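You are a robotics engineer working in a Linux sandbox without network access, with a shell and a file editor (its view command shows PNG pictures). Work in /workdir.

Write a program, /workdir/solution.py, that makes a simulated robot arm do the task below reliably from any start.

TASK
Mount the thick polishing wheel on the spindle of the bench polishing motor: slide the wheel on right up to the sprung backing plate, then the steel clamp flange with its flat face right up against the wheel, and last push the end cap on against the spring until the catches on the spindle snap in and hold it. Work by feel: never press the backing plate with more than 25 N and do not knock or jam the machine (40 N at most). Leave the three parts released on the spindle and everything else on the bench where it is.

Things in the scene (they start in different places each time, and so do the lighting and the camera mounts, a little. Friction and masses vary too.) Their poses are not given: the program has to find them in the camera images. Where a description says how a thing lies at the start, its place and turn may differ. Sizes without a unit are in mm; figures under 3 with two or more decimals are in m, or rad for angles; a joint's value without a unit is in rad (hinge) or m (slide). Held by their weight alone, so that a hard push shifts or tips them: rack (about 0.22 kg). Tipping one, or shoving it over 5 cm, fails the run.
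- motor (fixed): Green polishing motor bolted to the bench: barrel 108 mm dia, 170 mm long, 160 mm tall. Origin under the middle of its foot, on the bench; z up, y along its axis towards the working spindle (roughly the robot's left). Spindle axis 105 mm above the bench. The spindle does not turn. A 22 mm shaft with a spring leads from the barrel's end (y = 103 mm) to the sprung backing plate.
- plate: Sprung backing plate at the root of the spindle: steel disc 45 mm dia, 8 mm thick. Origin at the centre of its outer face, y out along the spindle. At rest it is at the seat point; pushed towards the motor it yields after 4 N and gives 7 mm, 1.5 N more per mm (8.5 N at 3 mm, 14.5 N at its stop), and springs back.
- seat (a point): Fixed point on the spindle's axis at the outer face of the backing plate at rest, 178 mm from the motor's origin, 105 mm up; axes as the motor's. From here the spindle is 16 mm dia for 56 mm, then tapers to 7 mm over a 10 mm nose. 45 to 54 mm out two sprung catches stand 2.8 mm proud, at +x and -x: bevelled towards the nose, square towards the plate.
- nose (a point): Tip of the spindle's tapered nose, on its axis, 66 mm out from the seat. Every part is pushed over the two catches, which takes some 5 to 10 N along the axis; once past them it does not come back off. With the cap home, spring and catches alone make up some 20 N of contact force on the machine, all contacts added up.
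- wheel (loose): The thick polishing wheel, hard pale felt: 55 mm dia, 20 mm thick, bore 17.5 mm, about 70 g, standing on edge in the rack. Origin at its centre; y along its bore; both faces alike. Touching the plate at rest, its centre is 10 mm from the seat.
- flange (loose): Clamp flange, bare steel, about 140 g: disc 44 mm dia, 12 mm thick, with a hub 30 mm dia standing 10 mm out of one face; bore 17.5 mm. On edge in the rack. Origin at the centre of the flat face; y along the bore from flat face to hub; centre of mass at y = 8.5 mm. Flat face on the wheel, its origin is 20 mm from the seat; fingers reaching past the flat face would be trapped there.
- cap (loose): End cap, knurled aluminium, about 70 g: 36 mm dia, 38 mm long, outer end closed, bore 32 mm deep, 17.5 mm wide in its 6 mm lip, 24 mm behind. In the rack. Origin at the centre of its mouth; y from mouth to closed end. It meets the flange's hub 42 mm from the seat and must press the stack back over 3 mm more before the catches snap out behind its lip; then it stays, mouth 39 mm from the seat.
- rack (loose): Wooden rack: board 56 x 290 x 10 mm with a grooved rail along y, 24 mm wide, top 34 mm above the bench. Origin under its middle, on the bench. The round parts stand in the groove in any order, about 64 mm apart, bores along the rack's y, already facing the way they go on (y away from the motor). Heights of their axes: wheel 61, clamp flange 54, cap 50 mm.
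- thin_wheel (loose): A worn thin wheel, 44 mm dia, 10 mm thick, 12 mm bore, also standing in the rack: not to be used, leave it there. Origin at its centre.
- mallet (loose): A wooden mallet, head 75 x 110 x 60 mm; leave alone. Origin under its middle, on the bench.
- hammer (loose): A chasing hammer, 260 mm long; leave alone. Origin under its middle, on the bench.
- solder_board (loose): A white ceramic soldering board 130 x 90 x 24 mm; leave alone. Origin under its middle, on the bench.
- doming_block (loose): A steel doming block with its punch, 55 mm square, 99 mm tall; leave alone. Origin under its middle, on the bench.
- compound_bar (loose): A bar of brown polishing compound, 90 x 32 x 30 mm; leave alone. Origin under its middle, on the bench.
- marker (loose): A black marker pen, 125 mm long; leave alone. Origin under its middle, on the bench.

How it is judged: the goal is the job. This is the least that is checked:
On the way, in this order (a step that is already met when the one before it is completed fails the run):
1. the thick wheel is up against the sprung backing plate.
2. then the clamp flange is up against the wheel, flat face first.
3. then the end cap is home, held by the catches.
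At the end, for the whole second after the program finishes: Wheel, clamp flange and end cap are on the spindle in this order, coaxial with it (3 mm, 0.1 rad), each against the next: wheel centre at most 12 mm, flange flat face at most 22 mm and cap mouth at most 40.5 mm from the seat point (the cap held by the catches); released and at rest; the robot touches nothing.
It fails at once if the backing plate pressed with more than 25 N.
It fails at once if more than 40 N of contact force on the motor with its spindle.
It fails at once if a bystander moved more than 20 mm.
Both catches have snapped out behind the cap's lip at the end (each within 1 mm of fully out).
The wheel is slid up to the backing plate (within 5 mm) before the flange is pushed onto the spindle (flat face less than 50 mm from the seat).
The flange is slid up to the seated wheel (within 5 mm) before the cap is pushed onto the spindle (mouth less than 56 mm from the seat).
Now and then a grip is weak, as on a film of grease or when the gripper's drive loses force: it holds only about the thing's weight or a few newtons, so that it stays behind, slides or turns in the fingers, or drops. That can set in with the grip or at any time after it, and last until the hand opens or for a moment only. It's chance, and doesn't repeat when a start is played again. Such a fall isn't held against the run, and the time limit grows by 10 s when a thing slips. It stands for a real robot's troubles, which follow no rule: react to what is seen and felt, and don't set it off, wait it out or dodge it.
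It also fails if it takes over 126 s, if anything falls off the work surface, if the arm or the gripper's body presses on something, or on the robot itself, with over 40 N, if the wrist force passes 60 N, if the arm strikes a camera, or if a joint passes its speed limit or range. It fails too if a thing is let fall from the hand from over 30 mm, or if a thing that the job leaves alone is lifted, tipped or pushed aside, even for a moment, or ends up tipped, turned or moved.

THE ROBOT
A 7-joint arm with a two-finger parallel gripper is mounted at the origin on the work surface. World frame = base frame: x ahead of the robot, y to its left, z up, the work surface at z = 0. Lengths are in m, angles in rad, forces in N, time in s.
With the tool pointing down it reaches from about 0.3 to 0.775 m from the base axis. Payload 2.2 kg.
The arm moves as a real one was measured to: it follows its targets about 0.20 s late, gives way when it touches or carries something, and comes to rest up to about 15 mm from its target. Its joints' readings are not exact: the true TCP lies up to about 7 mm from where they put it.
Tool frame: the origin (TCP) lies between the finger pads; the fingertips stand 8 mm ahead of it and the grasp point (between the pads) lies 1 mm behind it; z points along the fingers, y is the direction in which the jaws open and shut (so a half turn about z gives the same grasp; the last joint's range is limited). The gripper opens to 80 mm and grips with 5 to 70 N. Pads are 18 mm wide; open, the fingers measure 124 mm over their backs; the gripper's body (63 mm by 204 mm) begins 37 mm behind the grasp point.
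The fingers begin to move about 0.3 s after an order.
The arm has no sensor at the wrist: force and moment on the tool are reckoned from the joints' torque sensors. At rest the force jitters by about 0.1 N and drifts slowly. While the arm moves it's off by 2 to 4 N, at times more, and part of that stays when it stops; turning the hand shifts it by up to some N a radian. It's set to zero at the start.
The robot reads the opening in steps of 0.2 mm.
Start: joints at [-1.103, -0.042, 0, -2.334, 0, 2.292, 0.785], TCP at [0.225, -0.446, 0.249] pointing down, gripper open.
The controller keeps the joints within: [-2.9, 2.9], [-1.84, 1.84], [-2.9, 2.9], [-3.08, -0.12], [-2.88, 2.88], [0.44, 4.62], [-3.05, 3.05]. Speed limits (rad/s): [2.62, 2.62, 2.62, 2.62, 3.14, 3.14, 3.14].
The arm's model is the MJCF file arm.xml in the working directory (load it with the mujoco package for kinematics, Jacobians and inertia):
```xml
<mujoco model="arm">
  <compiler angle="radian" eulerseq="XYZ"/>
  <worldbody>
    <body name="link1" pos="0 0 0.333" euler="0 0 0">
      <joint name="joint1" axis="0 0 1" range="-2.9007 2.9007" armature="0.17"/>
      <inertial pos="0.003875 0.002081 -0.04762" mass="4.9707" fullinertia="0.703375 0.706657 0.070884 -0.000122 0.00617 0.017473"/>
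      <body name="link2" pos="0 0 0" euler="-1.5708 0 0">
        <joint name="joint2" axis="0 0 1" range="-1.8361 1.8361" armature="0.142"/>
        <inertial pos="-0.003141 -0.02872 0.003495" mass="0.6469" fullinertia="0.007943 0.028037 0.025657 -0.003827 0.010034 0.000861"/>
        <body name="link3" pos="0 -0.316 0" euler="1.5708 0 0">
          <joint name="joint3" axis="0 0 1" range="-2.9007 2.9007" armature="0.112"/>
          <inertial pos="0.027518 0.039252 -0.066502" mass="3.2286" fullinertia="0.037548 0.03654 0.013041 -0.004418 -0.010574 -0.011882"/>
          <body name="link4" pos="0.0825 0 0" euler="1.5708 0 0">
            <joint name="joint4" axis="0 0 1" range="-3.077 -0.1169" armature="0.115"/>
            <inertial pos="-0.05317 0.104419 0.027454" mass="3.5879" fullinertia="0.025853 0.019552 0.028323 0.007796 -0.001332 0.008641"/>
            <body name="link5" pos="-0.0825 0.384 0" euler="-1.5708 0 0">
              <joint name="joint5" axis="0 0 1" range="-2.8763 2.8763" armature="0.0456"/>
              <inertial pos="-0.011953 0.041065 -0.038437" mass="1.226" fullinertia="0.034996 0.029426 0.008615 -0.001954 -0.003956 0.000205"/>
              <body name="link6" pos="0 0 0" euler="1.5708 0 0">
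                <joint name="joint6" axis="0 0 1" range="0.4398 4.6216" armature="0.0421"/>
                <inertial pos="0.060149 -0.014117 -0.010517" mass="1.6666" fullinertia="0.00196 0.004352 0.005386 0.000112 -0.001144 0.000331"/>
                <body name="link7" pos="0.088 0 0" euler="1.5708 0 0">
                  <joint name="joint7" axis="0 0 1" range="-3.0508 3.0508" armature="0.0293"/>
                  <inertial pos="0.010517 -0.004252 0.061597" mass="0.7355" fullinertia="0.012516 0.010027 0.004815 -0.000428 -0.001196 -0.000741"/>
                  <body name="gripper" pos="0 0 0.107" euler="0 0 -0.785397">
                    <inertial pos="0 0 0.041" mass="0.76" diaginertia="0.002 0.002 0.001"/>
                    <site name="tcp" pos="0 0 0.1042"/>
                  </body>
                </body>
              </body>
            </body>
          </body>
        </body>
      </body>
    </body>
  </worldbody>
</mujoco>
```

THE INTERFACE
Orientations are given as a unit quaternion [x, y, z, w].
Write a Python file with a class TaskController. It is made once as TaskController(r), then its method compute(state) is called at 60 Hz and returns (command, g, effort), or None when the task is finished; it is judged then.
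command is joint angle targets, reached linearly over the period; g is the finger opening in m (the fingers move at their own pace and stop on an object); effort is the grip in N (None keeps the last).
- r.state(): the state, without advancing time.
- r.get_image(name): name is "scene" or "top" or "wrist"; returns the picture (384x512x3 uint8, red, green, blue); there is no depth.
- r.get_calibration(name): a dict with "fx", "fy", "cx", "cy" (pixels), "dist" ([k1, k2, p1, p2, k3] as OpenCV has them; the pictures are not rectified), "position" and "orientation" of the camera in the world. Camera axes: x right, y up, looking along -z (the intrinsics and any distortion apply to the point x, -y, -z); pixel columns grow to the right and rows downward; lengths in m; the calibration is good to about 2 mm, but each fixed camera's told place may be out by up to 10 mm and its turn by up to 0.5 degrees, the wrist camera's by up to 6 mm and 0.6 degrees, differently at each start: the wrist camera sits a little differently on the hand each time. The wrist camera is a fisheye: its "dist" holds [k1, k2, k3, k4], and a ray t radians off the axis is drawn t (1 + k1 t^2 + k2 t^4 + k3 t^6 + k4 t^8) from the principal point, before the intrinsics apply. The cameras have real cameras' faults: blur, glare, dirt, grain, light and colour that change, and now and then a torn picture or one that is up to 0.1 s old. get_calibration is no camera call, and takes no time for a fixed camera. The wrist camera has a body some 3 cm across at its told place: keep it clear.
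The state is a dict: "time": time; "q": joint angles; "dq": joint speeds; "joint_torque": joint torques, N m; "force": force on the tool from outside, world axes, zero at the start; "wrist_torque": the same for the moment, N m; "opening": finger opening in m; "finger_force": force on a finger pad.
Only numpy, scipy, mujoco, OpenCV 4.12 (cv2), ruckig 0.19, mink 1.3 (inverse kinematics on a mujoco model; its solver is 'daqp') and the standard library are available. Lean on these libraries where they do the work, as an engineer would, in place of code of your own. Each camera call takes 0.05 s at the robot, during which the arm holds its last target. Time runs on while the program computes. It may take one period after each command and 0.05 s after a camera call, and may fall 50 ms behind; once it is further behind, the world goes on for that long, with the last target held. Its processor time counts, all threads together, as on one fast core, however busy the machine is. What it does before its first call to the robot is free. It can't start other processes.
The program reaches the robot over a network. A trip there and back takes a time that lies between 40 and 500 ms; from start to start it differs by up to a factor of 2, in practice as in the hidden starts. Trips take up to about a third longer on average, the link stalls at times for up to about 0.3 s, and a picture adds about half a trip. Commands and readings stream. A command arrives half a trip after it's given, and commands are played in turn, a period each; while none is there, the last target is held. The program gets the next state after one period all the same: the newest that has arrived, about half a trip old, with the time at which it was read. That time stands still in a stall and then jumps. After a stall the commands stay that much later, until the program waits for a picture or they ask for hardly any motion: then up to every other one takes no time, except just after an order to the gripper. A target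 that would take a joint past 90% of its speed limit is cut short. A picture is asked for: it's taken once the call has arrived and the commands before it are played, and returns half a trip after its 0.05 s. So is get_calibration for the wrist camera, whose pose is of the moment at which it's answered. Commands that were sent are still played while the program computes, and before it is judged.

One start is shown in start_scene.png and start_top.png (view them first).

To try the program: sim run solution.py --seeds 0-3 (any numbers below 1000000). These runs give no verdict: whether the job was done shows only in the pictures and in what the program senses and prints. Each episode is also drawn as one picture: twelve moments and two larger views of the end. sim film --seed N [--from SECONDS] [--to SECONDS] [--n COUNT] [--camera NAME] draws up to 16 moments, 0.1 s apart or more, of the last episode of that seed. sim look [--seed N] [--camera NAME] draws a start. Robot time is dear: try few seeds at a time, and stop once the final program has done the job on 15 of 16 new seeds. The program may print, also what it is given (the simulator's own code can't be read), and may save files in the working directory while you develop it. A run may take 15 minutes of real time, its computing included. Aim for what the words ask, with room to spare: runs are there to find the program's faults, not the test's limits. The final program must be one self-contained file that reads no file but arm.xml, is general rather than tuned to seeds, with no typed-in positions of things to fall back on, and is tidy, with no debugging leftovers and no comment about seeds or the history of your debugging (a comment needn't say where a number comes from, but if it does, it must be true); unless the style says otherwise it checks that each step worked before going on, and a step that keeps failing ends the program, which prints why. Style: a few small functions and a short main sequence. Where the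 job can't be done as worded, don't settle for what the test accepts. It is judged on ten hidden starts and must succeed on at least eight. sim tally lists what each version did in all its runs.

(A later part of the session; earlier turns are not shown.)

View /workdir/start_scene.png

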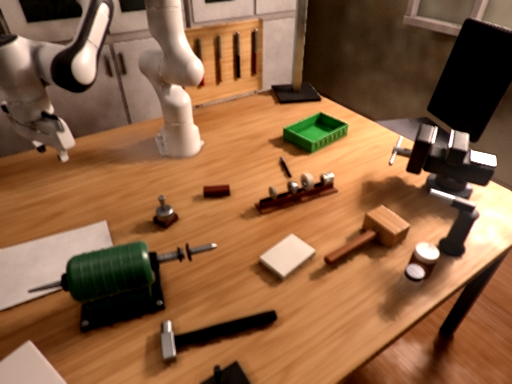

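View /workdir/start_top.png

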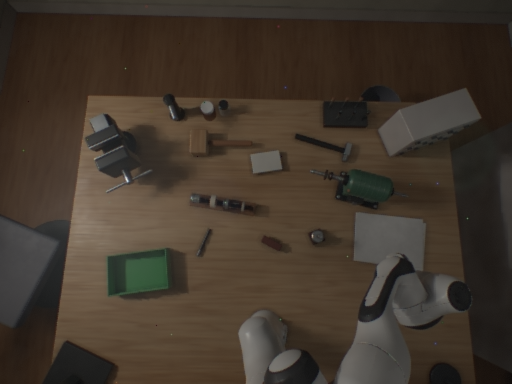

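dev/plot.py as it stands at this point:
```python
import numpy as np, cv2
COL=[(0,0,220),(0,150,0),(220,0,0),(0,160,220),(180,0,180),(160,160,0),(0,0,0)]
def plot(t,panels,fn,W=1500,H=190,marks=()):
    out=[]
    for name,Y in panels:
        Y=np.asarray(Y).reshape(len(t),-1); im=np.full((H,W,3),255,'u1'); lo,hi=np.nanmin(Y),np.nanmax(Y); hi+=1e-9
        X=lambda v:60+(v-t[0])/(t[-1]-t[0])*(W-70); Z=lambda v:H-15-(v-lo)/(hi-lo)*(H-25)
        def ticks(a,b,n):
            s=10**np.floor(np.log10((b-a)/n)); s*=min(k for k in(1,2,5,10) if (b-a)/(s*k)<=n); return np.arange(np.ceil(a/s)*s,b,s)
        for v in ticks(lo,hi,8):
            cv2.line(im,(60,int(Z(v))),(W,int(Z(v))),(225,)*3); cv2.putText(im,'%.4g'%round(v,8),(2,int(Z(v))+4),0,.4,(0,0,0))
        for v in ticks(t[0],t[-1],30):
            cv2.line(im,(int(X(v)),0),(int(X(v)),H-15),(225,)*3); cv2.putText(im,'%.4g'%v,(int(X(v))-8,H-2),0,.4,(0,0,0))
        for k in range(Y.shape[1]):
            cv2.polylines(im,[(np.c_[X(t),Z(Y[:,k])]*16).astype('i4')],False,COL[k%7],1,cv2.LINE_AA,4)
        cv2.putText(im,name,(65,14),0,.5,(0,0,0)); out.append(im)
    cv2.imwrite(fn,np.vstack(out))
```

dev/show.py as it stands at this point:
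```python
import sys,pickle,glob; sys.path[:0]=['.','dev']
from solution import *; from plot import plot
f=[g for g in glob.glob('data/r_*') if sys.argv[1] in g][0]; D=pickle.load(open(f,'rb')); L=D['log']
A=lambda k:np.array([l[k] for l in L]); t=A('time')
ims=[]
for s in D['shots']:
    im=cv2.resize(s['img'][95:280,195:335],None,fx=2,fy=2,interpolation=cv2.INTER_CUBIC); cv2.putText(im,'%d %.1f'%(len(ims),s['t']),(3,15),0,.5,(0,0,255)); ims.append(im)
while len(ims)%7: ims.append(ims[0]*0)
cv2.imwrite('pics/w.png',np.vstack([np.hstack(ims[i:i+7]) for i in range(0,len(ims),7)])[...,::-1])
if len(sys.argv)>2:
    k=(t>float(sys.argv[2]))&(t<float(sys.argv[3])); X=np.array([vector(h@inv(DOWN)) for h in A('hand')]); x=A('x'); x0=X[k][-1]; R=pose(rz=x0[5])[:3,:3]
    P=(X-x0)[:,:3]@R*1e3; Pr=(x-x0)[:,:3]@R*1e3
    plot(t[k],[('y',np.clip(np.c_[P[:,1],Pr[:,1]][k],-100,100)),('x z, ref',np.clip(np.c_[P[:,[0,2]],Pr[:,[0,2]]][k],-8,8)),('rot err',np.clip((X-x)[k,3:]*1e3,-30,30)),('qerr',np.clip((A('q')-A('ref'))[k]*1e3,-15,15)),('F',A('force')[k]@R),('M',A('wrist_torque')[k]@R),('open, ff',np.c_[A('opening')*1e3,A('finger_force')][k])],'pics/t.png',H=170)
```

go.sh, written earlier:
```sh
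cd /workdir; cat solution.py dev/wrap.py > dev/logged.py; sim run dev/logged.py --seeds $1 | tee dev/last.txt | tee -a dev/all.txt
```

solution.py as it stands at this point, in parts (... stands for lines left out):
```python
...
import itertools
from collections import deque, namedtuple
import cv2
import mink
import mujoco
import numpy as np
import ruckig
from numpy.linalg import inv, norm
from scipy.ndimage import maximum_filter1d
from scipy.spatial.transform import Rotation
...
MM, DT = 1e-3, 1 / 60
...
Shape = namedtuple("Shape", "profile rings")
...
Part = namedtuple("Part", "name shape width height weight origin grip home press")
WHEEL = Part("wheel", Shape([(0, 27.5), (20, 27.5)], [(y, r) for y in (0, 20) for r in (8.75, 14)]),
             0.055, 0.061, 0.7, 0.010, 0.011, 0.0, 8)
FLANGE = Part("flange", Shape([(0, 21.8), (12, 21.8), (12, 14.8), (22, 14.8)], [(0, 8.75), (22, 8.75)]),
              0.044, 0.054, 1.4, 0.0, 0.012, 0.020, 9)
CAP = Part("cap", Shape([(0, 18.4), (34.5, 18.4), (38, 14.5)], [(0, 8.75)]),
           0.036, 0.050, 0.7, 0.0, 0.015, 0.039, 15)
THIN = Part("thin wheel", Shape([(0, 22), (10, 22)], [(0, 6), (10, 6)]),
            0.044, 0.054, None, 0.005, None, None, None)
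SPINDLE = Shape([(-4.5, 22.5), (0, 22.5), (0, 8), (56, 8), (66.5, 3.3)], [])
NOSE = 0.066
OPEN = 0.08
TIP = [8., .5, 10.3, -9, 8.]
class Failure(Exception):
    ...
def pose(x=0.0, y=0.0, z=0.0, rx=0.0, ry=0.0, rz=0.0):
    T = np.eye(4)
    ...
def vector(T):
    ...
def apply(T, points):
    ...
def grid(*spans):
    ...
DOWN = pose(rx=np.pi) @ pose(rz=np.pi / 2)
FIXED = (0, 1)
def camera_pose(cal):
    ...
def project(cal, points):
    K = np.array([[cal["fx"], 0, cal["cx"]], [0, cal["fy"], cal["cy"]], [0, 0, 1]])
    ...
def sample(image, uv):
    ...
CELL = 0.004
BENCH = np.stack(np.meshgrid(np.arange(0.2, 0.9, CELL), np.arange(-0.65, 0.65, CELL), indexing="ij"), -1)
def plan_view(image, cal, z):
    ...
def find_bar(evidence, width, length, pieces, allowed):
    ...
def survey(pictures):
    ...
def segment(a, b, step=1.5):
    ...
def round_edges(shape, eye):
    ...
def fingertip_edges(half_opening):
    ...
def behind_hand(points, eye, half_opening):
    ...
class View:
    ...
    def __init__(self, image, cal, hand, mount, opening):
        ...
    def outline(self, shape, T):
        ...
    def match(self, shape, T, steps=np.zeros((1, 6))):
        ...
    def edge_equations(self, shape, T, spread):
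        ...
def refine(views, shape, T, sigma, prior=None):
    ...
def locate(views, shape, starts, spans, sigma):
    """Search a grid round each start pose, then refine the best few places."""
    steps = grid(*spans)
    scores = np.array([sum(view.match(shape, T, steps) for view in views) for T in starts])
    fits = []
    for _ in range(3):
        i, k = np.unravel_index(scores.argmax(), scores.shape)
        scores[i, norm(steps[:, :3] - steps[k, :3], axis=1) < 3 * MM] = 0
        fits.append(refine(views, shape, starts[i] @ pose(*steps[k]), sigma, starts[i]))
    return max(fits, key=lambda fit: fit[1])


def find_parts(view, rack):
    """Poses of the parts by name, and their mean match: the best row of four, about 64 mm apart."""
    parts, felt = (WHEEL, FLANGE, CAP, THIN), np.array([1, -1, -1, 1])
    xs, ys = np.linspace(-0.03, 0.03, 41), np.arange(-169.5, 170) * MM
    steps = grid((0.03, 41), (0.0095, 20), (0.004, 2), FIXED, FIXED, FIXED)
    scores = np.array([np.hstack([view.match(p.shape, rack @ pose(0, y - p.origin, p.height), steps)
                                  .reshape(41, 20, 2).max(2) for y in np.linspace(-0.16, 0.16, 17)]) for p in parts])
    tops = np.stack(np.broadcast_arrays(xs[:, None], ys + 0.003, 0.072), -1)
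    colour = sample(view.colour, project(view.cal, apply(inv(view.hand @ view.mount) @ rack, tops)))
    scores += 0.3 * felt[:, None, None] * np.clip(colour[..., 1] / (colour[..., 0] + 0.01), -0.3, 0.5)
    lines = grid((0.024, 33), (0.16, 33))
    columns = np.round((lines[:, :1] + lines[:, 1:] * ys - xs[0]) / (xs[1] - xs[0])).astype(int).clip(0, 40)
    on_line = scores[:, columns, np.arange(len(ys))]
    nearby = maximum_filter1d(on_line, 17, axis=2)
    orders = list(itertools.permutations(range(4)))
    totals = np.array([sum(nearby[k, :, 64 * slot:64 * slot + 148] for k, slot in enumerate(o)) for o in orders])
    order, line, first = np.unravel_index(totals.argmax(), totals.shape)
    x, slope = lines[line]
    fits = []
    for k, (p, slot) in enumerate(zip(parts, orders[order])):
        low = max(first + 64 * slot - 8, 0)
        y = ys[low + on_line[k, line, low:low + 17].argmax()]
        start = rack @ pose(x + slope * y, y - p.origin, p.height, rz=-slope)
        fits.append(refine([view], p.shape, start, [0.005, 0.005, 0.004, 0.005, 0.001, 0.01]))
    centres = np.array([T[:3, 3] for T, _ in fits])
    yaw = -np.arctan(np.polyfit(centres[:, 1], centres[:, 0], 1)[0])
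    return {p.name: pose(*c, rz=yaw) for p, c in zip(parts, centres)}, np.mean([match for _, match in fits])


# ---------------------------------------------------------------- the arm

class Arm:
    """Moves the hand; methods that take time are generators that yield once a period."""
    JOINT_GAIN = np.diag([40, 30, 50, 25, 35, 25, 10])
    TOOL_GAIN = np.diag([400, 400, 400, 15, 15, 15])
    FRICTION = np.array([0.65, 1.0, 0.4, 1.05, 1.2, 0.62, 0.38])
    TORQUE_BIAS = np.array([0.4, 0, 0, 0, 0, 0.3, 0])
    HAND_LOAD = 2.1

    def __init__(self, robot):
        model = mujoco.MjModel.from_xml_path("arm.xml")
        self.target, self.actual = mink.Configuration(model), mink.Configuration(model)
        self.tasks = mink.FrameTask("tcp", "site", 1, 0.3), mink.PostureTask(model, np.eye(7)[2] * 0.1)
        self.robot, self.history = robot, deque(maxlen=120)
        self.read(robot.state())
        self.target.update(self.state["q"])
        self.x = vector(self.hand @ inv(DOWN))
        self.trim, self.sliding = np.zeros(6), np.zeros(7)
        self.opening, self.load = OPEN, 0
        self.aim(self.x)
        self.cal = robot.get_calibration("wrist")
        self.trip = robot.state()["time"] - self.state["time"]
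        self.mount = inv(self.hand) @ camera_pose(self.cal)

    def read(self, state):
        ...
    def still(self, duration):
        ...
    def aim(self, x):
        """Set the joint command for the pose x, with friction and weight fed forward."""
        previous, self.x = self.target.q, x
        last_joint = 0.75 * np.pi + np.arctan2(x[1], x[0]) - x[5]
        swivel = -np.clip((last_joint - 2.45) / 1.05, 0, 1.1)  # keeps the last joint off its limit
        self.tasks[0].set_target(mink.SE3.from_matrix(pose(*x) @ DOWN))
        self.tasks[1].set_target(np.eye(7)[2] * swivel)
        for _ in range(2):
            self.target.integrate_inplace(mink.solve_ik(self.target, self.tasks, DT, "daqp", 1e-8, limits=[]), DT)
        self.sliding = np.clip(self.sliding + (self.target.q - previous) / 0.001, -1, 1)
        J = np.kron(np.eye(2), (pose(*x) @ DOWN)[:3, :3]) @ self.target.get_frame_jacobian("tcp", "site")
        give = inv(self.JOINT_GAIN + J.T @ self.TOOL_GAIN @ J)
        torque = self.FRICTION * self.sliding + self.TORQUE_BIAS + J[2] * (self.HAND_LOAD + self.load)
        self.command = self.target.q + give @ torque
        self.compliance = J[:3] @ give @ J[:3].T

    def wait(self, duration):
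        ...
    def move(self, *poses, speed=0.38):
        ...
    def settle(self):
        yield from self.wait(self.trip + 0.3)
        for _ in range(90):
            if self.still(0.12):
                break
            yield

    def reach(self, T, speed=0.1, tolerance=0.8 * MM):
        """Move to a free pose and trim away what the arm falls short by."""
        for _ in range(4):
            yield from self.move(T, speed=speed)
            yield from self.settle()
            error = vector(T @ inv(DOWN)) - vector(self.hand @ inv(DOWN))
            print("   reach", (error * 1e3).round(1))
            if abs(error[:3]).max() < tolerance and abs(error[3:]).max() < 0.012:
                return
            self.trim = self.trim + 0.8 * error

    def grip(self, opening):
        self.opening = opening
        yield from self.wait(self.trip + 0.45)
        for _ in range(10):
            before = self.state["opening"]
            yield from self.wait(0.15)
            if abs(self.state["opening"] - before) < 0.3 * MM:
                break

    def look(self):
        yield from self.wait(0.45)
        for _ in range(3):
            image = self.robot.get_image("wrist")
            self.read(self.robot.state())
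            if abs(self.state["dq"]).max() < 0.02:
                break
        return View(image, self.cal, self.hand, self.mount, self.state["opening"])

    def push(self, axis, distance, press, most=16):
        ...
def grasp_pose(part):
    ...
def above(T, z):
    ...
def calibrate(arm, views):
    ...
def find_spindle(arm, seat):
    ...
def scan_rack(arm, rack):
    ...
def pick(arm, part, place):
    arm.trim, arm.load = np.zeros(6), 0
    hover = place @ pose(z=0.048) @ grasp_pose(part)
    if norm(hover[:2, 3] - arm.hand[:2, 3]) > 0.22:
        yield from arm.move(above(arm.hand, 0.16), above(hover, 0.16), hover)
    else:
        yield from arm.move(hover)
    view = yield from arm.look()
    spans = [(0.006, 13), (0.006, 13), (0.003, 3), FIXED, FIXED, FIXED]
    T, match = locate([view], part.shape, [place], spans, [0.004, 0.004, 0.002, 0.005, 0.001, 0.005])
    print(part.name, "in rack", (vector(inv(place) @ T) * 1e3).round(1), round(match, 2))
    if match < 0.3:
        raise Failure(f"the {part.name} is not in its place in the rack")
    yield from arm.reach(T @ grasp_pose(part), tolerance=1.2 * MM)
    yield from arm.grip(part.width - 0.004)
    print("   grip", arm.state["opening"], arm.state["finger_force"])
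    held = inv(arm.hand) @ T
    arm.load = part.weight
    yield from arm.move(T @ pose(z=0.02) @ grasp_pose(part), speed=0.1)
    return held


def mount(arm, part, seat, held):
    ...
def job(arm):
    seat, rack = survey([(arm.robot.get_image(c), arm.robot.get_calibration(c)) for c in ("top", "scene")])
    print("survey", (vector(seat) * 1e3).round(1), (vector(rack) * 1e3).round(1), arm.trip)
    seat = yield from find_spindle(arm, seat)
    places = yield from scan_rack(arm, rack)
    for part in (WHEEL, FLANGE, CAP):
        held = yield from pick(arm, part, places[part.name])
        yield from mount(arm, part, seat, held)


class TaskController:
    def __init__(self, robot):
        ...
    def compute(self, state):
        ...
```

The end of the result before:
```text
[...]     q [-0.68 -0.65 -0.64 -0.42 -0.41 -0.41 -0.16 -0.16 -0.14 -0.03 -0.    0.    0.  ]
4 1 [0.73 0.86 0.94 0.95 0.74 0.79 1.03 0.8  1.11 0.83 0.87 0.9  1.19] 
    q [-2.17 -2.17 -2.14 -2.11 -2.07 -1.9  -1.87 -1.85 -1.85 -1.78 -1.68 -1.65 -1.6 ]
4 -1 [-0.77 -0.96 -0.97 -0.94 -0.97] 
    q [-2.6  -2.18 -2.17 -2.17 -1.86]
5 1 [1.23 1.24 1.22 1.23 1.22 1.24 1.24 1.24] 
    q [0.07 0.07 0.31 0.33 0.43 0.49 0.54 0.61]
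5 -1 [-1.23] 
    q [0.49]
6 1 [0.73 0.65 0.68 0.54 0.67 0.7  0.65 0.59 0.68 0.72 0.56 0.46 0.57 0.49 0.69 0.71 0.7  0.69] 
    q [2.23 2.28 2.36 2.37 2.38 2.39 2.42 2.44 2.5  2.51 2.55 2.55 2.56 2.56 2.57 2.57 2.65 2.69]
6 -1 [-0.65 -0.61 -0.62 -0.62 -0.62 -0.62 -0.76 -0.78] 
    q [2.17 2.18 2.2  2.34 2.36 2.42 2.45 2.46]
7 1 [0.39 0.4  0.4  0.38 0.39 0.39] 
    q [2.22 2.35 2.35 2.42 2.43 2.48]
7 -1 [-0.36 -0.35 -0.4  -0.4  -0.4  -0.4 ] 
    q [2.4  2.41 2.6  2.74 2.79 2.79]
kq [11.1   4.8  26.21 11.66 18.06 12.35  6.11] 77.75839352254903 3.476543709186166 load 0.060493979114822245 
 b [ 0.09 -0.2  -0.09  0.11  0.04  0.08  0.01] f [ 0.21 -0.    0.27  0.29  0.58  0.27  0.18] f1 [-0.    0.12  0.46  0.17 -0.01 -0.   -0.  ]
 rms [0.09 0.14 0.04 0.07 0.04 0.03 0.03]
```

```bash
cd /workdir; python - <<'E'
s=open('solution.py').read()
s=s.replace("[0.65, 1.0, 0.4, 1.05, 1.2, 0.62, 0.38]","[0.6, 0.7, 0.4, 0.8, 1.15, 0.58, 0.36]").replace("[0.4, 0, 0, 0, 0, 0.3, 0]","[0.25, -1.2, -0.2, 0.75, 0, 0.38, 0]")
s=s.replace("    HAND_LOAD = 2.1\n","").replace("J[2] * (self.HAND_LOAD + self.load)","J[2] * self.load")
s=s.replace('''        self.cal = robot.get_calibration("wrist")
        self.trip = robot.state()["time"] - self.state["time"]
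''','''        self.fixed_pictures = [(robot.get_image(c), robot.get_calibration(c)) for c in ("top", "scene")]
        self.cal = robot.get_calibration("wrist")
        self.trip = min((robot.state()["time"] - self.state["time"]) / 3.8, 0.5)
''').replace('''survey([(arm.robot.get_image(c), arm.robot.get_calibration(c)) for c in ("top", "scene")])''','survey(arm.fixed_pictures)')
s=s.replace("tolerance=0.8 * MM","tolerance=1.2 * MM").replace("tolerance=1.2 * MM)\n    yield from arm.grip","tolerance=1.5 * MM)\n    yield from arm.grip").replace("for _ in range(4):\n            yield from self.move","for _ in range(3):\n            yield from self.move")
s=s.replace('''            before = self.state["opening"]
            yield from self.wait(0.15)
            if abs(self.state["opening"] - before) < 0.3 * MM:
                break
''','''            if abs(self.state["opening"] - opening) < 1 * MM or (opening < OPEN and self.state["finger_force"] > 50):
                break
            yield from self.wait(0.1)
''')
open('solution.py','w').write(s)
E
time bash dev/go.sh 7-10
```

```text
seed 7: ran (67.57 s, 1.25 s of it while the program computed)
  peaks (forces smoothed over 0.04 s; joint_speed as a share of its limit): {'wrist_N': 12.65, 'joint_speed': 0.54}
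  printed:
    survey [ 632.8  -89.7  105.     0.     0.  -140. ] [556. 250.   0.   0.   0. 210.] 0.2653421052631579
    cal [ 0.3 -0.1 -1.9  0.  -0.  -0. ] 0.69
    spindle [ 655.6 -102.   108.7   -2.4    0.2 -159.2] 0.7
    spindle [ 655.8 -101.8  109.4   -4.5    0.3 -156.1] 0.64
    rack {'wheel': array([566.6, 208.4,  60.8,   0. ,   0. , 190.8]), 'flange': array([551.7, 283.7,  53.4,   0. ,   0. , 190.8]), 'cap': array([539.7, 348.3,  51.7,   0. ,   0. , 190.8]), 'thin wheel': array([528.5, 404.8,  52.6,   0. ,   0. , 190.8])} 0.58
    wheel in rack [-0.3  2.4  1.4 -1.5 -0.   0.2] 0.66
       reach [ 0.5  1.6  0.8  1.  -3.6 -0.2]
       reach [ 0.3  0.1  0.2  0.3 -2.1 -1. ]
       grip 0.052752 60.09215113022947
       grip 0.052752 60.09248453898181
       held [ 0.4  0.9 -0.  10.7 -0.   1.6] 0.63 expected [ 0.3  0.2  0.2  0.2 -2.  -0.7]
       spindle [-0.5 -1.   0.2  0.3 -0.   0.8] 0.47
       reach [ 0.6  0.5  2.1  1.8  0.9 -1.1]
       reach [-1.3 -0.8 -0.8  0.7  0.8 -2.7]
       reach [-0.5  0.7 -0.1  0.9 -0.8  0.8]
       pushed [ 0.4  0.1 -1.6  7.3  3.   2.1] 7.1 0.052752 60.10034483020718
       eased [ 0.3  2.8 -1.5  6.9  3.   1.2]
       mounted [ -0.    2.8  -0.9  78.8   0.  -17.8] 0.68 28.3
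    flange in rack [-0.1  1.1  2.3 -2.3  0.   0.7] 0.57
       reach [ 0.7  2.4 -0.2  2.6 -2.3  0.6]
       reach [ 0.7  0.5 -0.9 -0.8 -1.4  0.2]
       grip 0.042504 60.00293489207252
       grip 0.042504 59.99991138090991
       held [  0.6  -0.3   0.9 -22.6  -0.    0.1] 0.63 expected [ 0.8  0.3 -0.9 -1.  -1.3  0.3]
       spindle [-0.7  1.1  0.2  0.2 -0.   0.3] 0.73
       reach [-0.4  2.5  1.5  2.8  0.3 -0.4]
       reach [-1.1 -1.1 -0.3 -0.6  2.8 -1.9]
       pushed [ 0.8 17.6 -0.4  8.6  0.3  3.8] 8.3 0.042504 60.00775162214268
       eased [ 0.5 22.8 -0.4  5.7  0.5  2.5]
       mounted [  0.7  20.7   0.3  40.5  -0.  -10.1] 0.64 47.0
    cap in rack [-0.7  1.7 -0.6  0.3 -0.   0.1] 0.54
       reach [ 1.1  2.  -0.3  1.2 -3.2  0.5]
       reach [ 0.3  1.2 -1.1 -0.6 -1.5  0.9]
       grip 0.034776 59.96030726299068
       grip 0.034776 59.952165541071736
       held [ 0.1  1.9 -1.   5.   0.   0.9] 0.66 expected [ 0.5  1.  -1.1 -0.8 -1.4  0.9]
       spindle [-0.5  1.7  0.9  0.5  0.   0.2] 0.57
       reach [-0.3 -0.7  2.1  0.4  2.8 -1.6]
       reach [ 0.2  0.   0.3  0.3  0.3 -0.5]
       pushed [-0.1 36.2 -2.5 14.1  3.7  8. ] 12.4 0.034776 59.94815796162584
       eased [-0.5 39.8 -2.2  7.5  3.9 -1.2]
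       mounted [-0.3 38.2 -0.8 22.3 -0.  -4.9] 0.58 65.9
    data/r_219403909.pkl
seed 8: ran (61.45 s, 1.18 s of it while the program computed)
  peaks (forces smoothed over 0.04 s; joint_speed as a share of its limit): {'wrist_N': 13.3, 'joint_speed': 0.63}
  printed:
    survey [483.2 -33.7 105.    0.    0.  140. ] [ 512.  318.    0.    0.    0. -140.] 0.2127105263157895
    cal [-1.8 -0.9 -1.3 -0.2 -0.   0.2] 0.74
    spindle [490.6 -43.3 109.2  -0.9  -0.1 154.8] 0.75
    spindle [490.6 -42.9 108.3   2.1   0.2 153.6] 0.68
    rack {'wheel': array([517.3, 415.3,  62.6,   0. ,   0. , -91.9]), 'flange': array([500.4, 233.6,  55.6,   0. ,   0. , -91.9]), 'cap': array([506.4, 296.4,  51.9,   0. ,   0. , -91.9]), 'thin wheel': array([512. , 359.5,  54.2,   0. ,   0. , -91.9])} 0.56
    wheel in rack [-1.2  0.7 -0.2 -1.6 -0.   0. ] 0.63
       reach [ 1.7  1.5 -0.2 -0.1 -5.7 -0.3]
       reach [ 1.1 -0.1 -1.4 -2.4 -3.6 -1.8]
       grip 0.052752 60.01108567554585
       grip 0.052752 59.98533593484126
       held [ 0.2 -0.5 -0.6  8.7 -0.   1. ] 0.68 expected [ 1.   0.  -1.3 -2.3 -3.7 -1.8]
       spindle [0.4 1.9 0.3 0.1 0.  0.2] 0.67
       reach [-0.2  0.1 -1.2 -0.1  0.8 -4.2]
       pushed [-0.6 -2.6 -0.2  3.1  6.4  5.3] 5.1 0.052752 59.97599486021386
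       eased [ 0.2  1.4 -0.7  2.2  0.9  3.4]
       mounted [-1.1  3.  -0.6 71.6  0.  -3.6] 0.66 25.4
    flange in rack [ 4.1  5.2  2.  -1.7  0.   0.2] 0.52
       reach [ 1.2  1.  -0.3 -1.5 -3.5  0.5]
       grip 0.042504 60.020150918353465
       grip 0.042504 59.99606061612212
       held [  0.3  -0.3  -0.1 -26.8   0.    0.3] 0.67 expected [ 1.2  1.  -0.3 -1.4 -3.5  0.4]
       spindle [-0.2  0.8  0.6  0.3 -0.   0. ] 0.77
       reach [-0.6  2.7 -0.7  2.1  0.6  1.6]
       reach [-0.3 -0.6 -0.7  0.3  0.4 -2. ]
       pushed [ 0.1 17.9  0.2  4.7  5.4  7.7] 8.6 0.042504 60.00321439913023
       eased [ 0.5 22.7 -0.8  2.8 -0.6  4.3]
       mounted [-0.8 20.9  0.2 36.2 -0.  -3.7] 0.66 41.4
    cap in rack [ 2.4  2.6 -0.6  0.2 -0.   0.6] 0.62
       reach [ 1.7  0.9 -0.4 -1.6 -4.7  0.4]
       reach [ 0.5 -0.8 -1.7 -3.6 -1.7 -1.8]
       reach [ 0.6 -0.2 -0.1 -0.5 -2.4 -1.3]
       grip 0.034776 59.99303963268176
       grip 0.034776 59.99221694190055
       held [-0.  -0.5  0.7 13.5 -0.   1.1] 0.72 expected [ 0.5 -0.4 -0.  -0.3 -2.2 -1.5]
       spindle [-0.5  0.9  0.5  0.3 -0.   0. ] 0.65
       reach [ 3.   0.4  0.7  0.6 -2.5 -1.9]
       reach [-2.4 -0.6 -1.9  0.3  6.6 -2. ]
       reach [-1.4  0.7 -1.   0.5  1.   0.7]
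       pushed [-0.4 36.2 -1.3  8.3 11.9 10. ] 13.5 0.034776 59.98508023680188
       eased [-0.1 40.1 -1.8  5.9  4.3 -0.5]
       mounted [-0.2 38.8 -0.5 13.3 -0.  -2.9] 0.65 59.9
    data/r_219382600.pkl
seed 9: ran (71.41 s, 1.07 s of it while the program computed)
  peaks (forces smoothed over 0.04 s; joint_speed as a share of its limit): {'wrist_N': 12.57, 'joint_speed': 0.48}
  printed:
    survey [ 537.  -122.7  105.     0.     0.   175. ] [508. 314.   0.   0.   0. 245.] 0.3333421052631579
    cal [-0.6  3.9 -1.5  0.1 -0.  -0. ] 0.69
    spindle [ 545.1 -134.6  109.5   -0.2   -0.   149.9] 0.69
    spindle [ 545.2 -134.2  109.3   -1.7   -0.1  147. ] 0.63
    rack {'wheel': array([485.7, 413.7,  61.8,   0. ,   0. , 241.6]), 'flange': array([513.9, 297.9,  54. ,   0. ,   0. , 241.6]), 'cap': array([531.1, 230.5,  51.5,   0. ,   0. , 241.6]), 'thin wheel': array([500.6, 355.2,  54.8,   0. ,   0. , 241.6])} 0.5
    wheel in rack [ 0.   0.7  1.4 -2.   0.   0.3] 0.69
       reach [ 0.9  2.  -0.1  0.3 -3.6  0.6]
       reach [ 0.4  1.  -1.  -1.2 -1.8 -0.2]
       grip 0.053087999999999996 55.24752808269113
       grip 0.052752 59.97903052744774
       held [ 0.4  1.1 -0.6  8.9 -0.  -0.5] 0.66 expected [ 0.6  0.7 -1.  -1.4 -1.6 -0.4]
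       spindle [ 0.9  1.5  0.7 -0.1  0.   0.9] 0.6
       reach [-0.  -0.2 -1.4  0.7  0.3 -0.1]
       reach [ 0.6 -0.5  0.1  0.2 -2.5 -0.5]
       pushed [-1.2 -2.7 -0.9 10.1  9.   3.9] 7.0 0.052752 59.99516864763359
       eased [-0.3  0.1 -1.9  7.2  0.8  0.2]
       mounted [ -1.2   1.9  -0.3  68.8   0.  -12.6] 0.62 29.3
    flange in rack [ 2.7  4.   3.  -2.1 -0.   0.5] 0.51
       reach [ 0.7  1.8 -0.1  0.5 -2.6  0.6]
       reach [ 0.5  0.6 -0.6 -0.5 -1.2 -0.2]
       grip 0.042504 58.32924456219189
       grip 0.042504 60.00036370507587
       held [  0.4  -0.5   0.4 -40.6   0.    0.4] 0.61 expected [ 0.6  0.3 -0.7 -0.8 -1.1 -0.3]
       spindle [2.4 0.4 0.6 0.4 0.  0.4] 0.68
       reach [ 0.8  2.7 -1.6  2.5 -0.3  1.3]
       reach [ 1.3 -1.4  0.7 -0.4 -4.  -2.6]
       reach [ 0.6 -1.3  0.2 -1.  -1.7 -0.7]
       pushed [-2.  18.1 -1.4 11.  13.5  6. ] 8.5 0.042504 60.004329420517024
       eased [-2.  21.1 -1.5  6.5  4.4  0.8]
       mounted [ -2.8  21.1  -0.1  51.4  -0.  -11. ] 0.56 49.3
    cap in rack [ 4.3  4.8 -0.3 -0.8  0.  -0.9] 0.55
       reach [ 0.6  1.7 -0.   0.6 -2.3  0.6]
       reach [ 0.6  0.3 -0.5 -0.2 -1.2 -0.3]
       grip 0.034776 60.0006285305426
       grip 0.034776 60.00091965583677
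       held [   0.6   -0.     1.6 -118.8    0.     0.3] 0.63 expected [ 0.6  0.3 -0.5 -0.2 -1.1 -0.2]
       spindle [ 0.5  0.3  0.2  0.1  0.  -0. ] 0.4
       reach [ 0.7  2.8 -1.3  2.2  0.1  1.5]
       reach [ 0.8 -1.8 -0.1 -0.1 -2.2 -3.5]
       reach [ 0.8 -0.9 -0.  -1.1 -1.7  0. ]
       pushed [-0.4 36.8 -0.8 22.7 19.7 10.9] 15.1 0.034776 60.003735619453664
       eased [-0.4 39.5 -1.1  8.1  0.5 -0.4]
       mounted [ -1.9  38.2  -0.8 -14.2   0.    4.6] 0.56 69.8
    data/r_219420659.pkl
seed 10: ran (70.67 s, 1.13 s of it while the program computed)
  peaks (forces smoothed over 0.04 s; joint_speed as a share of its limit): {'wrist_N': 12.22, 'joint_speed': 0.51}
  printed:
    survey [ 566.7  -89.   105.     0.     0.  -105. ] [480. 302.   0.   0.   0. 140.] 0.32676315789473687
    cal [-4.1 -2.1  2.9  0.2 -0.  -0.2] 0.71
    spindle [ 601.5 -107.   109.5   -0.6    0.  -200.5] 0.76
    spindle [ 601.2 -106.   110.6   -1.7    0.1 -201.5] 0.71
    rack {'wheel': array([458.6, 395.9,  61.1,   0. ,   0. , 198.1]), 'flange': array([468.7, 343. ,  52.2,   0. ,   0. , 198.1]), 'cap': array([494.7, 215. ,  51.2,   0. ,   0. , 198.1]), 'thin wheel': array([483.7, 271.2,  52.6,   0. ,   0. , 198.1])} 0.54
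    wheel in rack [-0.8  0.7  0.8 -1.5 -0.   0.3] 0.71
       reach [ 0.8  2.4 -0.6  1.6 -3.3  0.5]
       reach [ 0.3  1.1 -1.4 -1.4 -2.2  0.9]
       grip 0.052919999999999995 60.00972257466856
       grip 0.052752 59.99908657380729
       held [ 0.2  1.1 -0.1 14.3  0.  -0.2] 0.66 expected [ 0.6  0.9 -1.3 -1.6 -2.1  0.7]
       spindle [-0.8  1.5 -1.1 -0.4 -0.   0.9] 0.69
       reach [-0.9 -0.9  1.6  0.9  0.2 -3.1]
       reach [-1.5  1.4 -0.2  0.5  3.1  0.6]
       reach [-1.3  0.8 -0.   0.6  2.6 -0.3]
       pushed [-0.2 -2.1 -0.5  4.7  1.2  2.6] 7.1 0.052752 59.9999788992136
       eased [-0.4  1.4 -0.5  5.   1.1  0.5]
       mounted [ 0.6  0.3 -1.1  2.5  0.  -2.3] 0.59 30.6
    flange in rack [ 0.9  1.6  3.3 -2.2 -0.   0.6] 0.57
       reach [ 1.2  1.5 -0.2 -0.1 -3.5  0.3]
       reach [ 0.5  0.4 -1.  -1.4 -1.7 -0.5]
       grip 0.042336 60.002934379226645
       grip 0.042336 60.00094393850304
       held [  0.5  -1.7   1.5 -21.7  -0.    0.2] 0.66 expected [ 0.6  0.1 -1.  -1.6 -1.3 -0.9]
       spindle [-0.6  1.   0.1  0.2 -0.   0.4] 0.8
       reach [-1.1  2.3  2.3  3.2 -0.9 -0.3]
       reach [-0.9 -0.7  0.1 -0.3  1.3 -0.8]
       pushed [ 0.  17.1 -0.7  8.  -0.3  5.4] 8.7 0.042336 60.007902539291536
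       eased [-0.2 22.3 -0.7  4.6 -0.4  3.2]
       mounted [ 0.8 20.3 -0.2 55.3  0.  -2.2] 0.69 50.1
    cap in rack [ 1.8  3.7 -0.8  0.1 -0.   0.3] 0.64
       reach [ 0.8  1.2 -0.1  0.8 -2.6  0.4]
       grip 0.034776 59.96612690578331
       grip 0.03528 13.335093512778258
       held [-0.   1.9  0.4  0.6  0.   0.2] 0.7 expected [ 1.   1.  -0.1  0.5 -2.7  0.3]
       spindle [-0.6  0.5  0.3  0.2 -0.   0.2] 0.62
       reach [-1.1 -0.6  2.1  0.6 -0.2 -1.5]
       reach [-1.7 -0.4 -0.1  0.1  3.  -1.2]
       reach [-0.9  0.4  0.1  0.1  1.9  0.1]
       pushed [-0.5 35.2 -1.1 16.7 -0.5  7.5] 15.2 0.034776 60.001082529779524
       eased [-0.9 38.1 -0.6  1.2 -0.1  0.6]
       mounted [ 0.  38.2 -0.5  9.4  0.  -1.8] 0.61 69.1
    data/r_219418712.pkl
seed 7 drawn, picture: /workdir/pics/film_18_7.png
seed 8 drawn, picture: /workdir/pics/film_18_8.png
seed 9 drawn, picture: /workdir/pics/film_18_9.png
seed 10 drawn, picture: /workdir/pics/film_18_10.png
4 run

real	2m39.912s
user	0m0.058s
sys	0m0.008s
```

```bash
cd /workdir; cat > dev/ff.py <<'E'
import sys,pickle,glob; sys.path[:0]=['.','dev']
from solution import *; from plot import plot
P=[]; T=np.arange(0,float(sys.argv[1]),.02)
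for n in sys.argv[2:]:
    D=pickle.load(open(glob.glob('data/r_*%s*'%n)[0],'rb')); L=D['log']; A=lambda k:np.array([l[k] for l in L]); t=A('time')
    Y=np.c_[A('opening')*1e3,A('finger_force'),A('force')*3]; P.append((n,np.array([np.interp(T,t,y) for y in Y.T]).T))
plot(T,P,'pics/t.png',W=1800,H=240)
E
python dev/ff.py 72 219403909 219382600 219420659 219418712; python dev/show.py 219420659
```

View /workdir/pics/t.png

View /workdir/pics/w.png

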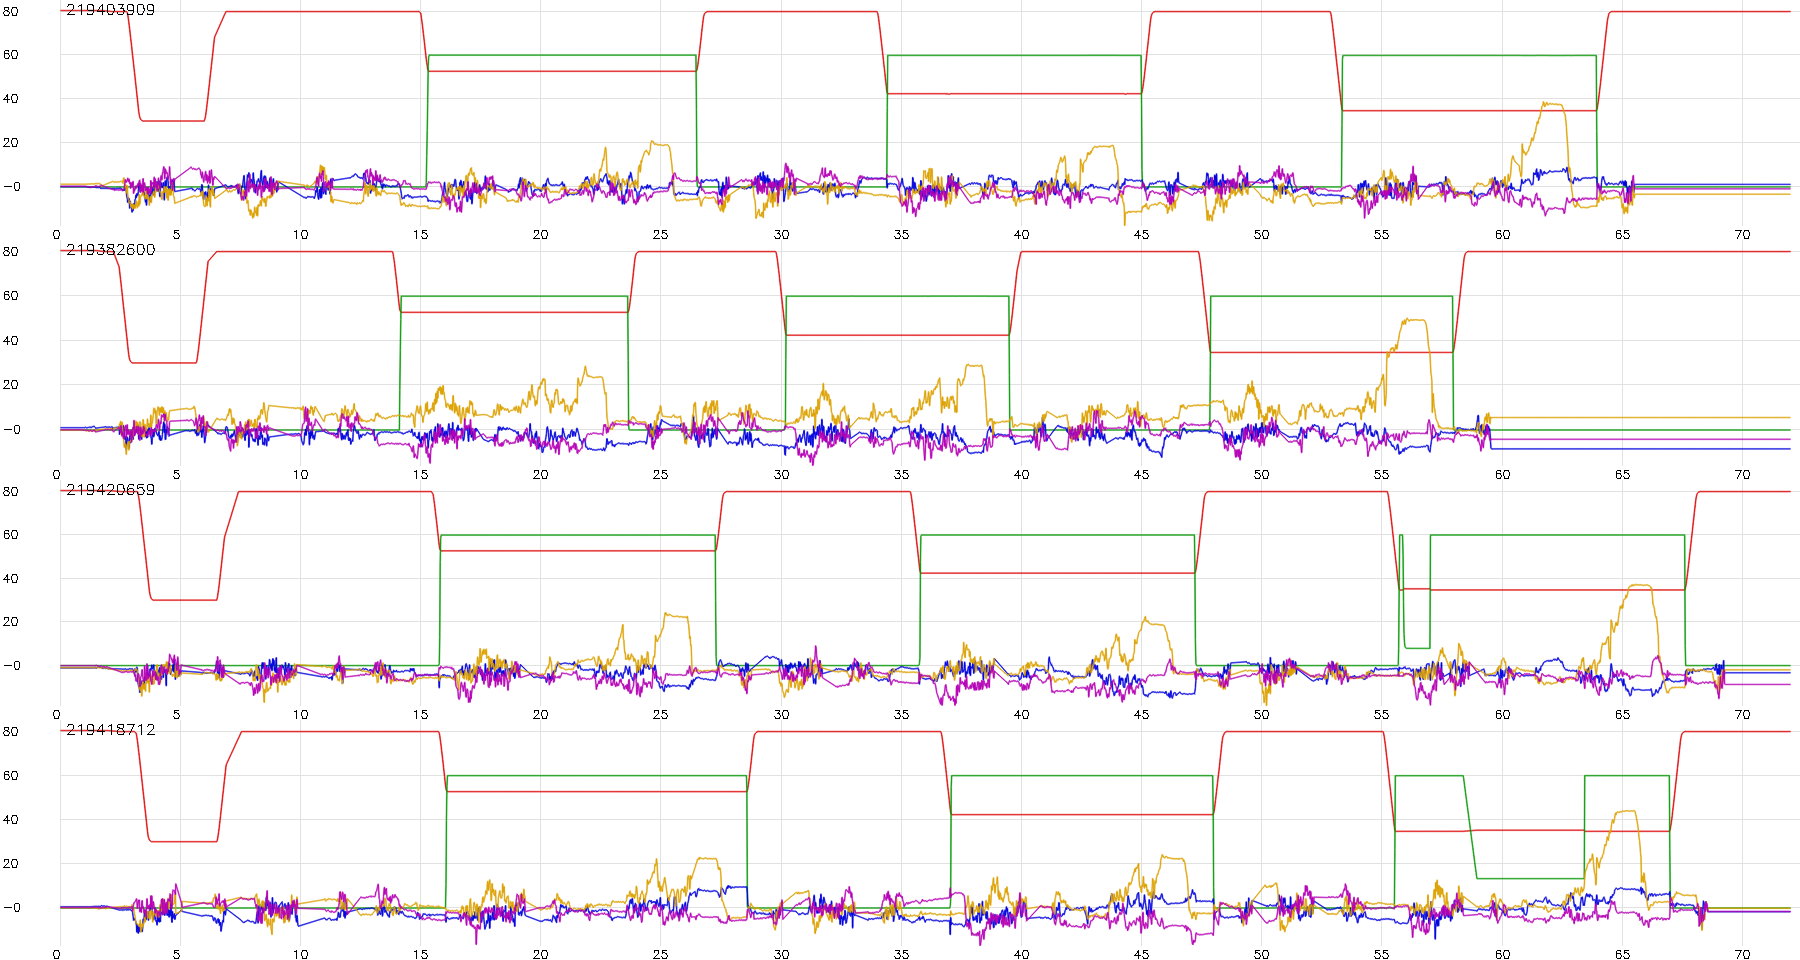

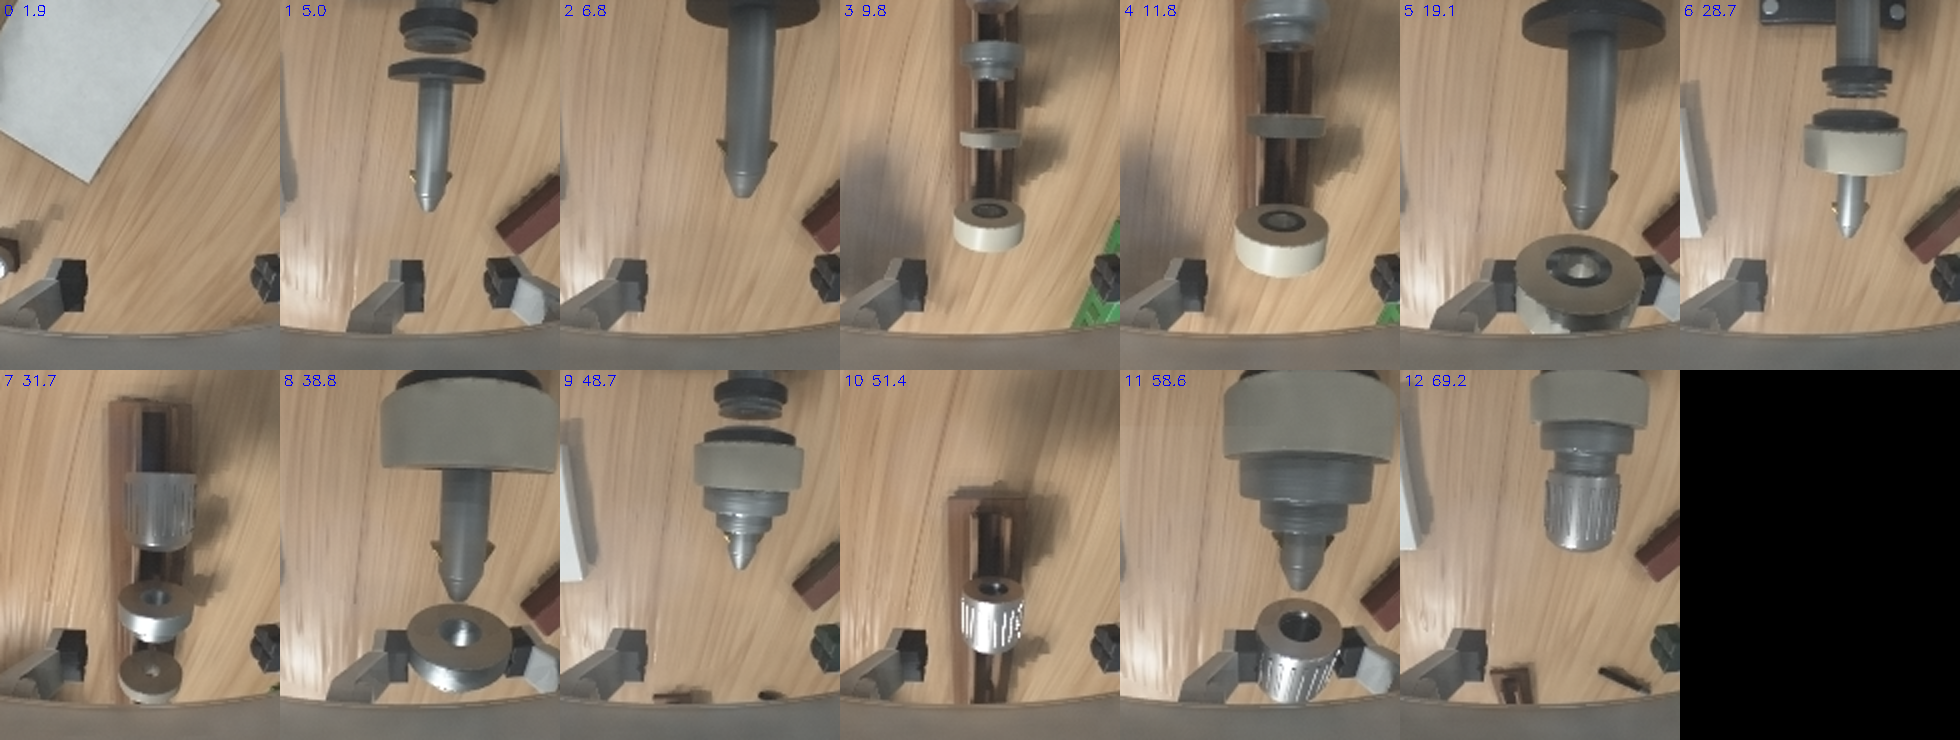

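```bash
cd /workdir; cat > dev/t5.py <<'E'
import sys,pickle,glob; sys.path[:0]=['.','dev']
import solution; from solution import *
np.set_printoptions(linewidth=200,precision=1,suppress=True)
def load(n):
    D=pickle.load(open(glob.glob('data/r_*%s*'%n)[0],'rb'))
    return D,[View(s['img'],s['cal'],s['hand'],D['mount'],s['opening']) for s in D['shots']]
RUNS='219185306 219403909 219382600 219420659 219418712'.split()
if __name__=='__main__':
  for n in RUNS:
    D,V=load(n); seat,rack=survey(D['fixed']); P,_=find_parts(V[3],rack); print(n)
    for k in (3,4,7,10):
        print('  view',k,'hand y',round((inv(rack)@V[k].hand)[1,3]*1e3),end=' ')
        for p in (WHEEL,FLANGE,CAP,THIN):
            T,q=locate([V[k]],p.shape,[P[p.name]],[(.007,15),(.007,15),(.003,3),FIXED,FIXED,FIXED],[0.004, 0.004, 0.002, 0.005, 0.001, 0.005])
            print('|',p.name[:4],str(vector(inv(P[p.name])@T)[:3]*1e3 if q>.4 else '').ljust(17),'%.2f'%q,end=' ')
        print()
E
OMP_NUM_THREADS=1 python dev/t5.py
```

```text
219185306
  view 3 hand y 99 | whee [-0.1  0.1 -0.4]  0.64 | flan [0.1 0.2 0.5]     0.42 | cap [-0.   0.1 -0.2]  0.56 | thin [-0.  -0.1 -0.3]  0.54 
  view 4 hand y 46 | whee [-0.5  1.4  2.7]  0.61 | flan [-1.   1.3  0.5]  0.47 | cap [-1.6  3.5  0.9]  0.55 | thin [-1.   3.   1.6]  0.55 
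  view 7 hand y -72 | whee                   0.00 | flan [1.2 1.2 0.6]     0.52 | cap                   0.00 | thin [1.3 6.7 1.5]     0.45 
  view 10 hand y 123 | whee                   0.12 | flan                   0.23 | cap [-1.9  0.8 -0.1]  0.63 | thin [ 0.8 -0.6  1.1]  0.58 
219403909
  view 3 hand y 103 | whee [-0.1 -0.1 -0.2]  0.57 | flan [-0.1  0.  -0.1]  0.54 | cap [-0.  -0.2  0.3]  0.52 | thin [-0. -0.  0.]     0.69 
  view 4 hand y -33 | whee [-0.3  2.4  1.4]  0.66 | flan [-0.2  2.   0.5]  0.54 | cap                   0.00 | thin                   0.00 
  view 7 hand y 43 | whee                   0.12 | flan [-0.1  1.1  2.3]  0.57 | cap [-0.5  2.   0.4]  0.42 | thin                   0.00 
  view 10 hand y 111 | whee                   0.11 | flan                   0.13 | cap [-0.7  1.7 -0.6]  0.54 | thin [-1.   1.4  1.1]  0.49 
219382600
  view 3 hand y 99 | whee [ 0.  -0.2  0.3]  0.58 | flan [0.1 0.1 0.2]     0.43 | cap [0.1 0.  0.2]     0.61 | thin [ 0.1 -0.   0.1]  0.62 
  view 4 hand y 107 | whee [-1.2  0.7 -0.2]  0.63 | flan [-0.1  1.7  1.6]  0.44 | cap [-1.3  0.7  0.8]  0.58 | thin [-0.7  0.3  0.8]  0.60 
  view 7 hand y -75 | whee                   0.00 | flan [4.1 5.1 2. ]     0.52 | cap [3.3 4.6 0.8]     0.50 | thin                   0.00 
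  view 10 hand y -9 | whee                   0.00 | flan                   0.18 | cap [ 2.4  2.6 -0.6]  0.62 | thin [1.7 3.3 0.8]     0.61 
219420659
  view 3 hand y 98 | whee [ 0. -0.  0.]     0.63 | flan                   0.39 | cap [-0.   0.   0.2]  0.44 | thin [ 0.  -0.   0.2]  0.54 
  view 4 hand y 111 | whee [0.  0.7 1.4]     0.69 | flan [0.1 0.5 1.1]     0.43 | cap [-0.1 -0.1  0.5]  0.42 | thin [-1.1  0.1  0.9]  0.51 
  view 7 hand y -7 | whee                   0.00 | flan [2.7 4.1 2.9]     0.51 | cap [2.4 4.2 1.5]     0.48 | thin [1.9 4.1 0.8]     0.44 
  view 10 hand y -73 | whee                   0.00 | flan                   0.29 | cap [ 4.3  4.8 -0.3]  0.55 | thin                   0.00 
219418712
  view 3 hand y 101 | whee [ 0.  -0.   0.1]  0.64 | flan [-0.  -0.1 -0.1]  0.47 | cap [-0.   0.1  0.2]  0.50 | thin [-0.  -0.  -0.2]  0.54 
  view 4 hand y 103 | whee [-0.8  0.7  0.8]  0.71 | flan [-1.   0.5  0.8]  0.42 | cap [ 0.1  0.4 -0.2]  0.48 | thin [-0.2  0.4  0.5]  0.53 
  view 7 hand y 51 | whee                   0.22 | flan [0.9 1.6 3.3]     0.57 | cap [0.8 2.5 0.9]     0.57 | thin [-0.1  3.3  0.7]  0.57 
  view 10 hand y -76 | whee                   0.00 | flan                   0.00 | cap [ 1.8  3.7 -0.8]  0.64 | thin [1.7 5.9 1.2]     0.47
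```

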